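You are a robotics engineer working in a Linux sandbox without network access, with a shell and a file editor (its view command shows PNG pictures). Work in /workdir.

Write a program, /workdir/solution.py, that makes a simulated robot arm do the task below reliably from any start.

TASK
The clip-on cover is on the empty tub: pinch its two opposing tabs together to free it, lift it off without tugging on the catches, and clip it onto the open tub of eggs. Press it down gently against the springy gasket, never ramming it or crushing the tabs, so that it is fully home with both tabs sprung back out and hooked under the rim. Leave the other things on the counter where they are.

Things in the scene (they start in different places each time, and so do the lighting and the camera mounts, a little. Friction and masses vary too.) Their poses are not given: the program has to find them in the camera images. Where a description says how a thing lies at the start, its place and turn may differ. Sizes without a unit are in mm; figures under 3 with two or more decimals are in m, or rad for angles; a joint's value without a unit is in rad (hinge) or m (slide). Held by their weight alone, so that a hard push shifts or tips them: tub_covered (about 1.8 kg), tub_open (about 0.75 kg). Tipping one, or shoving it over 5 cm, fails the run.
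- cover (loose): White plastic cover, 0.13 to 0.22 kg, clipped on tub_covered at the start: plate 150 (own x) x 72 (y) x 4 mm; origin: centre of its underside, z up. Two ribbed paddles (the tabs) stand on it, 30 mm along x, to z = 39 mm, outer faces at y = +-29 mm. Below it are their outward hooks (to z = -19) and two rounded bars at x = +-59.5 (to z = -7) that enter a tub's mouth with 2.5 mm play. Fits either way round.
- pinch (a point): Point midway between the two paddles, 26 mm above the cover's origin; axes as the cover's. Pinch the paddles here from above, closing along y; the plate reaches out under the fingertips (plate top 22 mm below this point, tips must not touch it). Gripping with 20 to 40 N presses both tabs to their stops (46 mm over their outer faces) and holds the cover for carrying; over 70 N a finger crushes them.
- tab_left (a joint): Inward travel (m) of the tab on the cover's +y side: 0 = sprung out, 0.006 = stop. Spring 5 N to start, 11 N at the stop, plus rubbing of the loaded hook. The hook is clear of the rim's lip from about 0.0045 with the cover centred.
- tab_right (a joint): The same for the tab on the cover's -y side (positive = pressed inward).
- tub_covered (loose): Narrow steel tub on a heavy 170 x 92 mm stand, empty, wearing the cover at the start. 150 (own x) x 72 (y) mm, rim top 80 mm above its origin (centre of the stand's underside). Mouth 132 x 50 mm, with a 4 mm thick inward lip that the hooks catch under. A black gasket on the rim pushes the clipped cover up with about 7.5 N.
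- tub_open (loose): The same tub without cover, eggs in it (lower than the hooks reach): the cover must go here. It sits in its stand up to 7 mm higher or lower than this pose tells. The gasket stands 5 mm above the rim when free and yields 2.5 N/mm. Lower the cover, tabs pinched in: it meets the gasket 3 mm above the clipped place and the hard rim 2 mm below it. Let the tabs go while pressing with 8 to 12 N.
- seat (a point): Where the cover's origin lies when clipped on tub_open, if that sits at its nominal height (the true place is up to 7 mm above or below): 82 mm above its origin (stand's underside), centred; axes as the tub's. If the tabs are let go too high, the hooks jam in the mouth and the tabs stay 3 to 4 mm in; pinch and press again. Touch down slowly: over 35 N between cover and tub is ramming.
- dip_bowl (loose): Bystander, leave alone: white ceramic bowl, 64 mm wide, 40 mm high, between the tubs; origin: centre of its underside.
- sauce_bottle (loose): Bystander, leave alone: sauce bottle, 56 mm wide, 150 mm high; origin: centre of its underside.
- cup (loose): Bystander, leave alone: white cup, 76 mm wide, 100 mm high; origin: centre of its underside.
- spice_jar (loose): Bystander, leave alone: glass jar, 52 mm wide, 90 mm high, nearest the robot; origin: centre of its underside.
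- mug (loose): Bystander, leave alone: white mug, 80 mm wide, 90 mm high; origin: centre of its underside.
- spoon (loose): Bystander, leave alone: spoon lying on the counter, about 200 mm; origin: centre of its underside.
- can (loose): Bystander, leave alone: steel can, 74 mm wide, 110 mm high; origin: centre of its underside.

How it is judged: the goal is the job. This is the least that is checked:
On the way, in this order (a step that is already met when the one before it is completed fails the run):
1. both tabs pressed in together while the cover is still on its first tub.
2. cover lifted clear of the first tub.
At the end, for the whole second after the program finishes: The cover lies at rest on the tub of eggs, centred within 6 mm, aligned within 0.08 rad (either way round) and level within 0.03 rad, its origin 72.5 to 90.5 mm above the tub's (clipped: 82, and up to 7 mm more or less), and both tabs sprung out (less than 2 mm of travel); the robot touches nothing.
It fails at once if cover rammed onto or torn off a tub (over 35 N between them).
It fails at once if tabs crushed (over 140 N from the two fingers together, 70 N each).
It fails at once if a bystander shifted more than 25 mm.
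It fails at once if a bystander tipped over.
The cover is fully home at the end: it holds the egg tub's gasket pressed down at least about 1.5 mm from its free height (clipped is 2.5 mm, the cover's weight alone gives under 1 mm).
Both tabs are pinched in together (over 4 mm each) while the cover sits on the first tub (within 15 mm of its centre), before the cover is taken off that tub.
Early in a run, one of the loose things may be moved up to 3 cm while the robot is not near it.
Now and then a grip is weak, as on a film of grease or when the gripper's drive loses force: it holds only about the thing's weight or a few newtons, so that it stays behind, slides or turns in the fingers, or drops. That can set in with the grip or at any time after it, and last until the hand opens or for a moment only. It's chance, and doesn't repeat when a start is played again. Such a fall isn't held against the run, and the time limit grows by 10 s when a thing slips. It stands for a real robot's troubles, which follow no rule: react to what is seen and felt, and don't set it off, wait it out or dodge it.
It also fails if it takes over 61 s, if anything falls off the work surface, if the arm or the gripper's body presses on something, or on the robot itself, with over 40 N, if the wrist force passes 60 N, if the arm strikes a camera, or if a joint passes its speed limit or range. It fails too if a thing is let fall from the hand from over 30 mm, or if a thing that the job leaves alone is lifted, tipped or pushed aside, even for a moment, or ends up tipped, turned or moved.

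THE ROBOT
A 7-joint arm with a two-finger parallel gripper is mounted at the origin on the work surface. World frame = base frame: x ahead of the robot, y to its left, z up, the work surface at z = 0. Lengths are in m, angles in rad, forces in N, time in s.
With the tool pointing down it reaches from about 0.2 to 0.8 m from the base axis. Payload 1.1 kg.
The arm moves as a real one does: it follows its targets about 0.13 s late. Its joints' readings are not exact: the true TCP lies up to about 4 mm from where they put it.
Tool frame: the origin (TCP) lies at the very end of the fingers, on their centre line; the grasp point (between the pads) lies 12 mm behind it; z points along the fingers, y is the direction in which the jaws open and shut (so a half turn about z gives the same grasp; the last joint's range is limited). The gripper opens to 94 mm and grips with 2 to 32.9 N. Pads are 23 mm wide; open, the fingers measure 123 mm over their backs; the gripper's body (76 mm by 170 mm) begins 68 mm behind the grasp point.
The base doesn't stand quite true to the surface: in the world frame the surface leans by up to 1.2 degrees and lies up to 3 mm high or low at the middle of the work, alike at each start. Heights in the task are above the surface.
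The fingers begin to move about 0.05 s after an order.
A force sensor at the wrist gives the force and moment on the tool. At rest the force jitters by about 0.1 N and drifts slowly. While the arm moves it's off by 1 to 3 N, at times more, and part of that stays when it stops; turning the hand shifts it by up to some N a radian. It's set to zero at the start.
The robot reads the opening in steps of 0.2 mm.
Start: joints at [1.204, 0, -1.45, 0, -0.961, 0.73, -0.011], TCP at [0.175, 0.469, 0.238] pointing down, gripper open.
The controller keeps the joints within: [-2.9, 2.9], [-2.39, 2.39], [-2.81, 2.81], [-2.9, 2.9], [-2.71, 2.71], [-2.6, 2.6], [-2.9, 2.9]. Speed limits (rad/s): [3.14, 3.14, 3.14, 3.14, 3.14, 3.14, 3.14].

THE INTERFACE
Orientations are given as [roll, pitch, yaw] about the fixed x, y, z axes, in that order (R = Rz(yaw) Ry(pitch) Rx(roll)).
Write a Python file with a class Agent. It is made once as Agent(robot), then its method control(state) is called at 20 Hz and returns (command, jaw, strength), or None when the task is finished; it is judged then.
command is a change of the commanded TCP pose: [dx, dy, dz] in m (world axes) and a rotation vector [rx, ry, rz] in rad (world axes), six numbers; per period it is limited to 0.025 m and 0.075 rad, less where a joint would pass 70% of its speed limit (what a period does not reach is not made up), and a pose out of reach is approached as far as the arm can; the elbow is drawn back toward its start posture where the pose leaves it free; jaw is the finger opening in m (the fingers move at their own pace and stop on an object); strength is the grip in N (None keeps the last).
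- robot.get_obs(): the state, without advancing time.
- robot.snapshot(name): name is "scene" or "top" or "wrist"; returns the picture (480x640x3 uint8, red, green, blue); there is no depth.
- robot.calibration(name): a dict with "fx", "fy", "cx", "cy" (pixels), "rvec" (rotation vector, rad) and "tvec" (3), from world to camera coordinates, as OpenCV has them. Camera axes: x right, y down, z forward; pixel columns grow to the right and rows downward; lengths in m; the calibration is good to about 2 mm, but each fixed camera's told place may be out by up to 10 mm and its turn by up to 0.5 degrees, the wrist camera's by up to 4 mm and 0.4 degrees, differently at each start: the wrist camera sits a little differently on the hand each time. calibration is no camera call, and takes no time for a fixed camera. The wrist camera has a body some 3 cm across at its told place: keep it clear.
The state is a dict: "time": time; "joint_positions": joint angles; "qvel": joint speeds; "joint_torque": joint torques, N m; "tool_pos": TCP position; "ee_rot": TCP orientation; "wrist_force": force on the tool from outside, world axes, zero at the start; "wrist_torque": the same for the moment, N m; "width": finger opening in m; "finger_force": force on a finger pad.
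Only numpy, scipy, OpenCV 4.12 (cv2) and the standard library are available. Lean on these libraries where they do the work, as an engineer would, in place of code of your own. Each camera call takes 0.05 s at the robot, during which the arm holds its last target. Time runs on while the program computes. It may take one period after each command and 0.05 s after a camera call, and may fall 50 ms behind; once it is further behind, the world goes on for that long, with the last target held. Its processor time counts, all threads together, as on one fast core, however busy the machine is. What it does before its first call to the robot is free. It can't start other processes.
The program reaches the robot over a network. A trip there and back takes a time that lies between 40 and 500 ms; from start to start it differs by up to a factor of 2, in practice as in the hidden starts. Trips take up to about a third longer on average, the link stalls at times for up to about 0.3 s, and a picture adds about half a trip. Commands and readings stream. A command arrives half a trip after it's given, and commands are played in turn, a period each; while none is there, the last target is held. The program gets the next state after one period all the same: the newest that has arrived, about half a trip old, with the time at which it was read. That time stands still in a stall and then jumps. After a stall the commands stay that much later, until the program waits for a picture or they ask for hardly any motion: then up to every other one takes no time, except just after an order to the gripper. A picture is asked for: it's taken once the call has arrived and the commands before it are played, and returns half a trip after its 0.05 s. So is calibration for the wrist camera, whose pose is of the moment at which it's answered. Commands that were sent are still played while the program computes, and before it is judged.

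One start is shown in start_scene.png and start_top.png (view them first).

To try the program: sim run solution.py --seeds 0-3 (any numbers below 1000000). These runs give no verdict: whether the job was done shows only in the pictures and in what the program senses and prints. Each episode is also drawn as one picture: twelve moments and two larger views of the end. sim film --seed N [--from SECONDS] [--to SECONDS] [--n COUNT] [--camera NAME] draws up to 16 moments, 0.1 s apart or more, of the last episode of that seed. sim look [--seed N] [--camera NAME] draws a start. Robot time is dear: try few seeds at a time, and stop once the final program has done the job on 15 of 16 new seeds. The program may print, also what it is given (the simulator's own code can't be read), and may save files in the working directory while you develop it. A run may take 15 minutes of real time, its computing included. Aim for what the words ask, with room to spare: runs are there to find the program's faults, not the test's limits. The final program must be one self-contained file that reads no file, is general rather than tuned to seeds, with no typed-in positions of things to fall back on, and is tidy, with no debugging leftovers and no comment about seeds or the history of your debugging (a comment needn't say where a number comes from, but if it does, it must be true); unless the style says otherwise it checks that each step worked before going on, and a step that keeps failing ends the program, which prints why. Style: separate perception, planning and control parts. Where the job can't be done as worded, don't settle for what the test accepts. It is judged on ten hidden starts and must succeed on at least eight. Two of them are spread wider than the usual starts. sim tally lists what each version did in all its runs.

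```bash
cd /workdir; ls -la; sim --help; sim run --help; sim look --help; sim film --help; nproc; python3 -V
```

View /workdir/start_scene.png

View /workdir/start_top.png

```text
total 788
drwxr-xr-x  3 agent agent   4096 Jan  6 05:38 .
drwxr-xr-x 23 root  root    4096 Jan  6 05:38 ..
drwxr-xr-x  2 agent agent   4096 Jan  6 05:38 pics
-rw-r--r--  1 agent agent 398027 Jan  1  1970 start_scene.png
-rw-r--r--  1 agent agent 389185 Jan  1  1970 start_top.png
usage: sim [-h] {run,look,film,tally} ...

positional arguments:
  {run,look,film,tally}

options:
  -h, --help            show this help message and exit
usage: sim run [-h] [--seeds SEEDS] [--film] program

positional arguments:
  program

options:
  -h, --help     show this help message and exit
  --seeds SEEDS
  --film
usage: sim look [-h] [--seed SEED] [--camera CAMERA]

options:
  -h, --help       show this help message and exit
  --seed SEED
  --camera CAMERA
usage: sim film [-h] [--seed SEED] [--from START] [--to STOP] [--n N]
                [--camera CAMERA]

options:
  -h, --help       show this help message and exit
  --seed SEED
  --from START
  --to STOP
  --n N
  --camera CAMERA
4
Python 3.13.15
```

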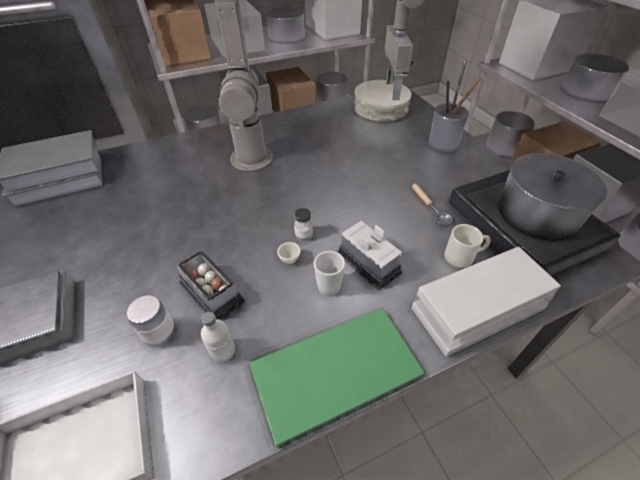

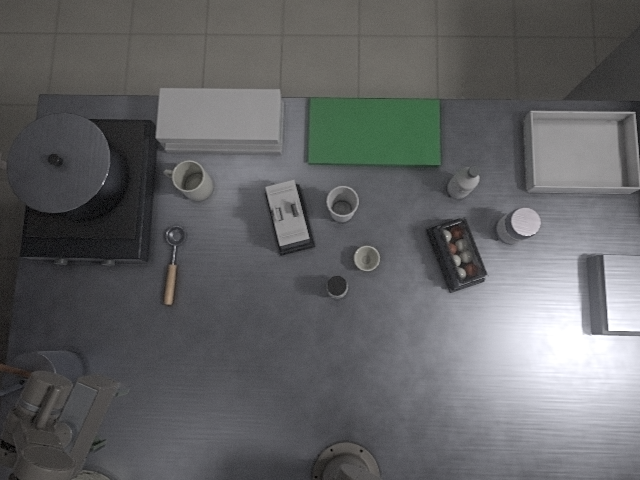

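```bash
cd /workdir; for s in 1 2 3 4 5 6; do sim look --seed $s --camera top; done; sim look --seed 1 --camera wrist; sim look --seed 1; ls -la pics; sim tally; python3 -c "import cv2,scipy,numpy;print(cv2.__version__,scipy.__version__,numpy.__version__)"; pip list 2>/dev/null
```

```text
picture: /workdir/pics/look_1.png
picture: /workdir/pics/look_2.png
picture: /workdir/pics/look_3.png
picture: /workdir/pics/look_4.png
picture: /workdir/pics/look_5.png
picture: /workdir/pics/look_6.png
picture: /workdir/pics/look_7.png
picture: /workdir/pics/look_8.png
total 3036
drwxr-xr-x 2 agent agent   4096 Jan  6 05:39 .
drwxr-xr-x 3 agent agent   4096 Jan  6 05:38 ..
-rw-r--r-- 1 agent agent 378593 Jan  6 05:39 look_1.png
-rw-r--r-- 1 agent agent 387678 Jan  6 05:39 look_2.png
-rw-r--r-- 1 agent agent 380161 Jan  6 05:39 look_3.png
-rw-r--r-- 1 agent agent 371353 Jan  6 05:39 look_4.png
-rw-r--r-- 1 agent agent 397718 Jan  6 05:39 look_5.png
-rw-r--r-- 1 agent agent 371388 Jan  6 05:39 look_6.png
-rw-r--r-- 1 agent agent 403072 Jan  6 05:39 look_7.png
-rw-r--r-- 1 agent agent 395660 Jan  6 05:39 look_8.png
no runs yet
4.12.0 1.16.1 2.3.5
```

```bash
cd /workdir; python3 -c "
import cv2,numpy as np
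im=[cv2.imread(f'pics/look_{i}.png') for i in range(1,9)]
print([i.shape for i in im])
cv2.imwrite('m.png',np.vstack([np.hstack(im[i:i+2]) for i in (0,2,4,6)]))"
```

View /workdir/m.png

```text
[(480, 640, 3), (480, 640, 3), (480, 640, 3), (480, 640, 3), (480, 640, 3), (480, 640, 3), (480, 640, 3), (480, 640, 3)]
```

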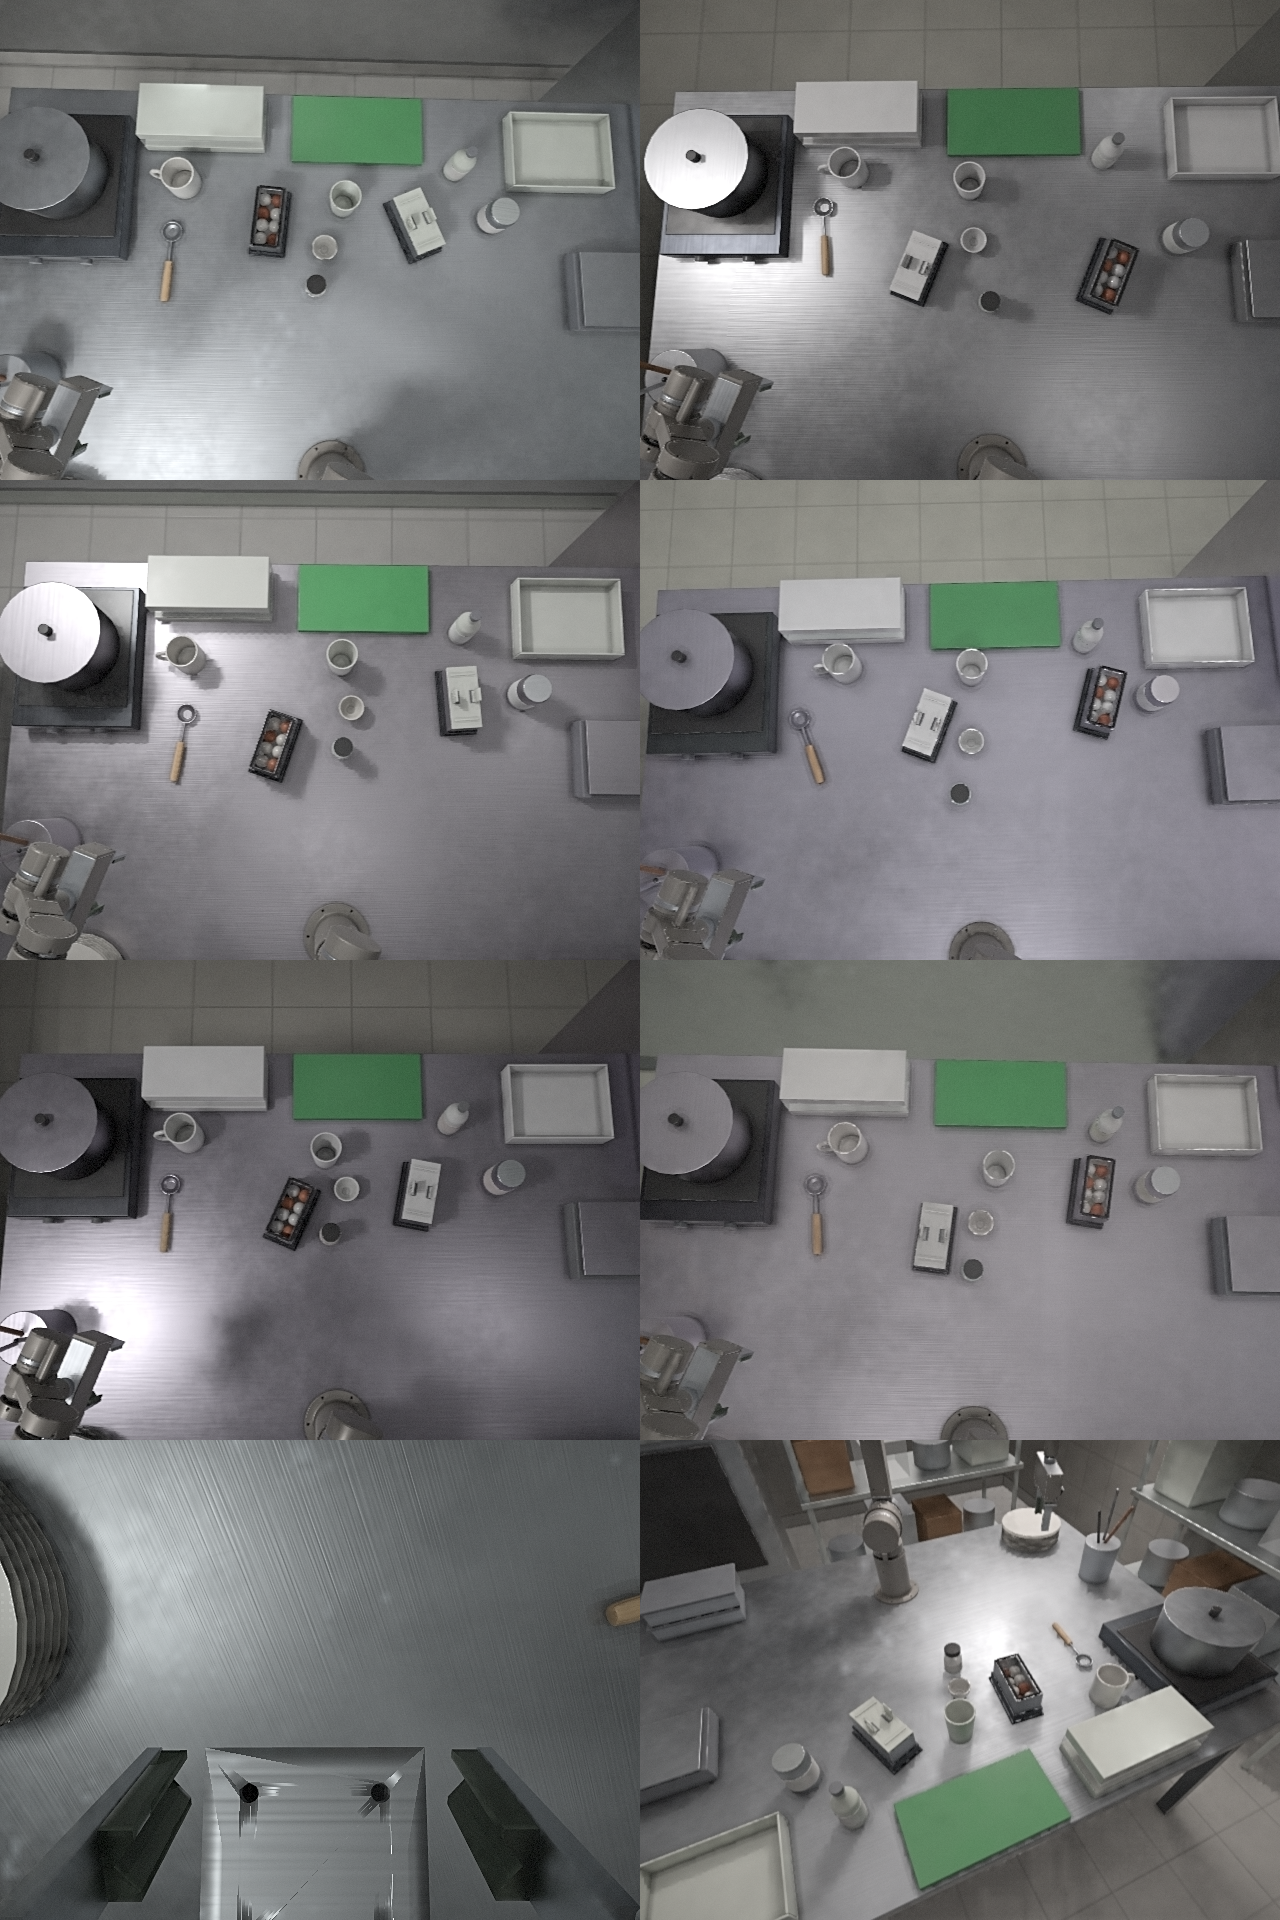

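```bash
cd /workdir; mkdir -p d; cat > probe.py <<'E'
import numpy as np, cv2, pickle, time
from scipy.spatial.transform import Rotation as Rot
np.set_printoptions(precision=4,suppress=True,linewidth=200)
class Agent:
    def __init__(s,robot):
        s.r=robot; s.g=s.run(); s.log=[]; s.shots=[]
    def control(s,st):
        s.st=st; s.log.append(dict(st))
        return next(s.g,None)
    def shot(s,n):
        t0=s.r.get_obs()['time']
        im=s.r.snapshot(n); t1=s.r.get_obs()['time']; c=s.r.calibration(n); o=s.r.get_obs()
        print(n,t0,t1,o['time'],c,o['tool_pos'],o['ee_rot'])
        s.shots.append((n,im,c,o))
    def move(s,p,R,T,jaw=0.094):
        n=int(T/.05); dp=np.array(p)-s.p; dr=(R*s.R.inv()).as_rotvec(); u=np.linspace(0,1,n+1); u=np.diff(u*u*(3-2*u))
        for k in u: yield np.r_[dp*k,dr*k],jaw,20
        s.p=np.array(p); s.R=R
        for k in range(15): yield np.zeros(6),jaw,20
        print('at',s.st['time'],s.st['tool_pos']-s.p,(Rot.from_euler('xyz',s.st['ee_rot'])*R.inv()).as_rotvec(),s.st['joint_positions'],s.st['wrist_force'])
    def run(s):
        print(s.st)
        s.p=np.array(s.st['tool_pos']); s.R=Rot.from_euler('xyz',s.st['ee_rot']); print(s.R.as_matrix())
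        for n in ('top','scene','wrist'): s.shot(n)
        yaw=s.st['ee_rot'][2]
        R=Rot.from_euler('z',-1.204)*s.R
        yield from s.move([0.42,0.15,0.25],R,2.)
        s.shot('wrist');s.shot('top')
        yield from s.move([0.42,-0.2,0.25],R,2.)
        s.shot('wrist');s.shot('top')
        pickle.dump((s.log,s.shots),open('d/probe.pkl','wb'))
E
sim run probe.py --seeds 1
```

```text
seed 1: ran (7.96 s)
  peaks (forces smoothed over 0.04 s; joint_speed as a share of its limit): {'wrist_N': 0.62, 'joint_speed': 0.22}
  printed:
    {'time': 0.0, 'joint_positions': array([ 1.2035,  0.001 , -1.4515,  0.0001, -0.9613,  0.7296, -0.0105]), 'qvel': array([-0.0013, -0.0001,  0.0017,  0.0008,  0.0011,  0.0015,  0.0008]), 'joint_torque': array([  0.0453, -20.1409,  15.8132,  -0.3892,   1.384 ,  -0.0082,   0.0136]), 'tool_pos': array([0.1744, 0.4681, 0.2377]), 'ee_rot': array([ 3.1415, -0.0019, -1.9276]), 'wrist_force': array([0., 0., 0.]), 'wrist_torque': array([ 0.0023, -0.0054,  0.0016]), 'finger_force': 0.0, 'width': 0.093972}
    [[-0.3493 -0.937  -0.0007]
     [-0.937   0.3493 -0.0017]
     [ 0.0019  0.0001 -1.    ]]
    top 0.0 0.1 0.1 {'fx': 487.07185493988715, 'fy': 487.07185493988715, 'cx': 319.11481711033133, 'cy': 245.40130360771448, 'rvec': array([ 2.1708, -2.1341,  0.2088]), 'tvec': array([0.0379, 0.535 , 1.1454])} [0.1744 0.4681 0.2377] [ 3.1415 -0.0019 -1.9276]
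    scene 0.1 0.2417 0.2417 {'fx': 366.1151394315435, 'fy': 366.1151394315435, 'cx': 326.4318530591066, 'cy': 234.90634245179362, 'rvec': array([ 2.0993,  1.3674, -0.5312]), 'tvec': array([-0.2563, -0.3132,  1.3332])} [0.1744 0.4681 0.2377] [ 3.1415 -0.0018 -1.9276]
    wrist 0.2417 0.375 0.4333 {'fx': 463.4098461023541, 'fy': 463.4098461023541, 'cx': 321.48446939781365, 'cy': 246.5618195559299, 'rvec': array([-2.8139,  0.5084,  0.0743]), 'tvec': array([0.003 , 0.4428, 0.5365])} [0.1744 0.4681 0.2377] [ 3.1415 -0.0019 -1.9276]
    at 3.1833 [0.0001 0.0003 0.0008] [-0.     -0.0017 -0.0002] [ 0.3318 -0.1509 -1.5589  0.0001 -1.0278  0.7059  0.322 ] [-0.8607  0.4616 -0.0739]
    wrist 3.1833 3.3333 3.4 {'fx': 463.4098461023541, 'fy': 463.4098461023541, 'cx': 321.48446939781365, 'cy': 246.5618195559299, 'rvec': array([-2.0782,  2.0594,  0.2954]), 'tvec': array([0.1491, 0.3649, 0.5264])} [0.4202 0.1504 0.2508] [ 3.1415 -0.     -3.1317]
    top 3.4 3.525 3.525 {'fx': 487.07185493988715, 'fy': 487.07185493988715, 'cx': 319.11481711033133, 'cy': 245.40130360771448, 'rvec': array([ 2.1708, -2.1341,  0.2088]), 'tvec': array([0.0379, 0.535 , 1.1454])} [0.4202 0.1504 0.2508] [ 3.1415 -0.0001 -3.1318]
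    at 6.2833 [0.0001 0.0003 0.0008] [-0.     -0.0018 -0.0003] [-0.4551 -0.0979 -1.5136  0.     -1.0062  0.7197 -0.4648] [-0.9686  0.1911 -0.0677]
    wrist 6.2833 6.4333 6.4917 {'fx': 463.4098461023541, 'fy': 463.4098461023541, 'cx': 321.48446939781365, 'cy': 246.5618195559299, 'rvec': array([-2.0781,  2.0596,  0.2953]), 'tvec': array([-0.2009,  0.3618,  0.5258])} [ 0.4201 -0.1997  0.2508] [ 3.1416  0.0001 -3.132 ]
    top 6.4917 6.625 6.625 {'fx': 487.07185493988715, 'fy': 487.07185493988715, 'cx': 319.11481711033133, 'cy': 245.40130360771448, 'rvec': array([ 2.1708, -2.1341,  0.2088]), 'tvec': array([0.0379, 0.535 , 1.1454])} [ 0.4201 -0.1997  0.2508] [ 3.1415  0.     -3.1319]
seed 1 drawn, picture: /workdir/pics/film_1_1.png
1 run
```

```bash
cd /workdir; python3 -c "
import cv2,numpy as np,pickle
from scipy.spatial.transform import Rotation as Rot
np.set_printoptions(precision=4,suppress=True)
l,s=pickle.load(open('d/probe.pkl','rb'))
im=[x[1][...,::-1] for x in s[3:]]
cv2.imwrite('m.png',np.vstack([np.hstack(im[i:i+2]) for i in (0,2)]))
for n,i,c,o in s:
  R=Rot.from_rotvec(c['rvec']).as_matrix(); C=-R.T@c['tvec']; print(n,C)
  if n=='wrist':
    T=Rot.from_euler('xyz',o['ee_rot']).as_matrix(); print(T.T@(C-o['tool_pos']));print(T.T@R.T)
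print([round(x['time'],3) for x in l][:30])
"
```

View /workdir/m.png

View /workdir/pics/film_1_1.png

```text
top [0.344  0.0843 1.2141]
scene [ 1.1246 -0.1911  0.8   ]
wrist [0.1992 0.5406 0.3899]
[-0.0763  0.0022 -0.1523]
[[ 0.0009  0.9599  0.2803]
 [-1.      0.0006  0.0009]
 [ 0.0007 -0.2803  0.9599]]
wrist [0.4964 0.1533 0.4031]
[-0.0763  0.0021 -0.1523]
[[ 0.0009  0.9599  0.2803]
 [-1.      0.0006  0.0009]
 [ 0.0007 -0.2803  0.9599]]
top [0.344  0.0843 1.2141]
wrist [ 0.4964 -0.1968  0.4031]
[-0.0763  0.0022 -0.1523]
[[ 0.0008  0.9599  0.2803]
 [-1.      0.0006  0.001 ]
 [ 0.0008 -0.2803  0.9599]]
top [0.344  0.0843 1.2141]
[0.0, 0.483, 0.533, 0.583, 0.633, 0.683, 0.733, 0.783, 0.833, 0.883, 0.933, 0.983, 1.025, 1.075, 1.133, 1.183, 1.233, 1.283, 1.333, 1.383, 1.433, 1.467, 1.533, 1.575, 1.625, 1.683, 1.733, 1.783, 1.833, 1.883]
```

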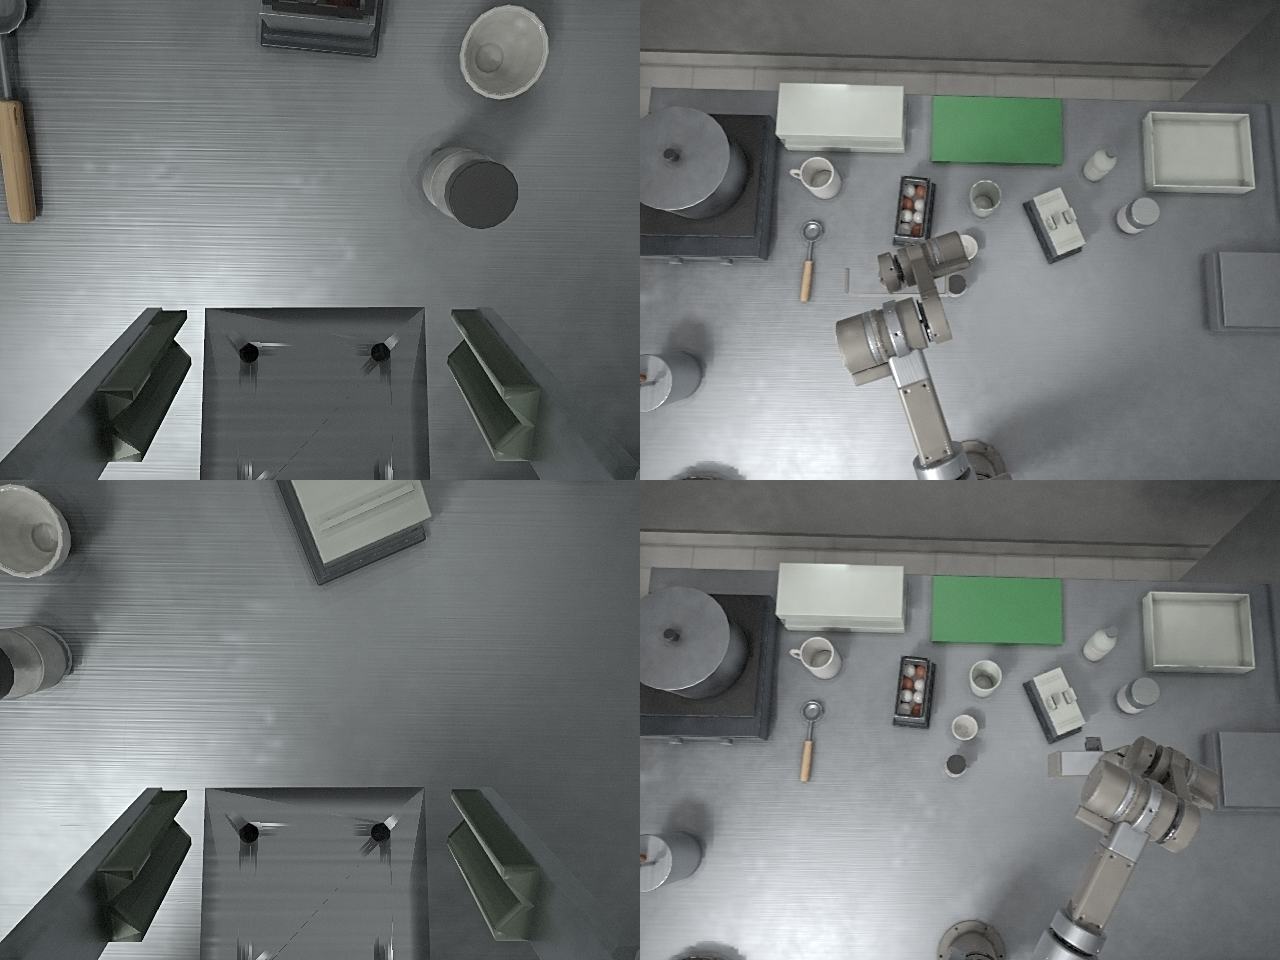

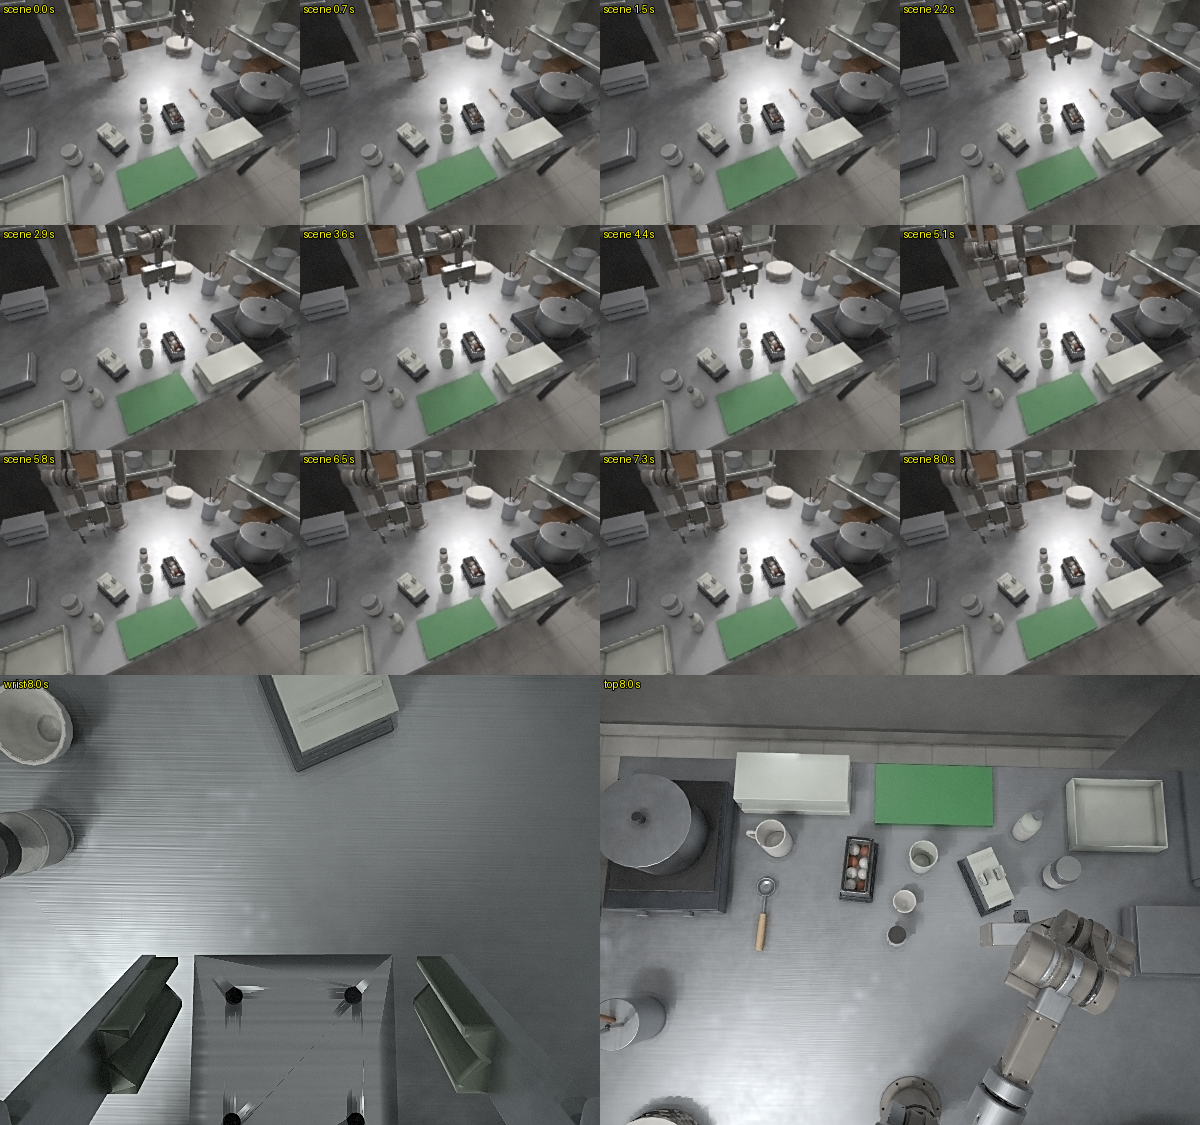

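```bash
cd /workdir; mkdir -p tops; for s in $(seq 1 40); do f=$(sim look --seed $s --camera top | awk '{print $2}'); mv $f tops/$s.png; done; python3 -c "
import cv2,numpy as np
im=[cv2.imread(f'tops/{i}.png')[130:340,190:530] for i in range(1,41)]
cv2.imwrite('m.png',np.vstack([np.hstack(im[i:i+5]) for i in range(0,40,5)]))"
```

View /workdir/m.png

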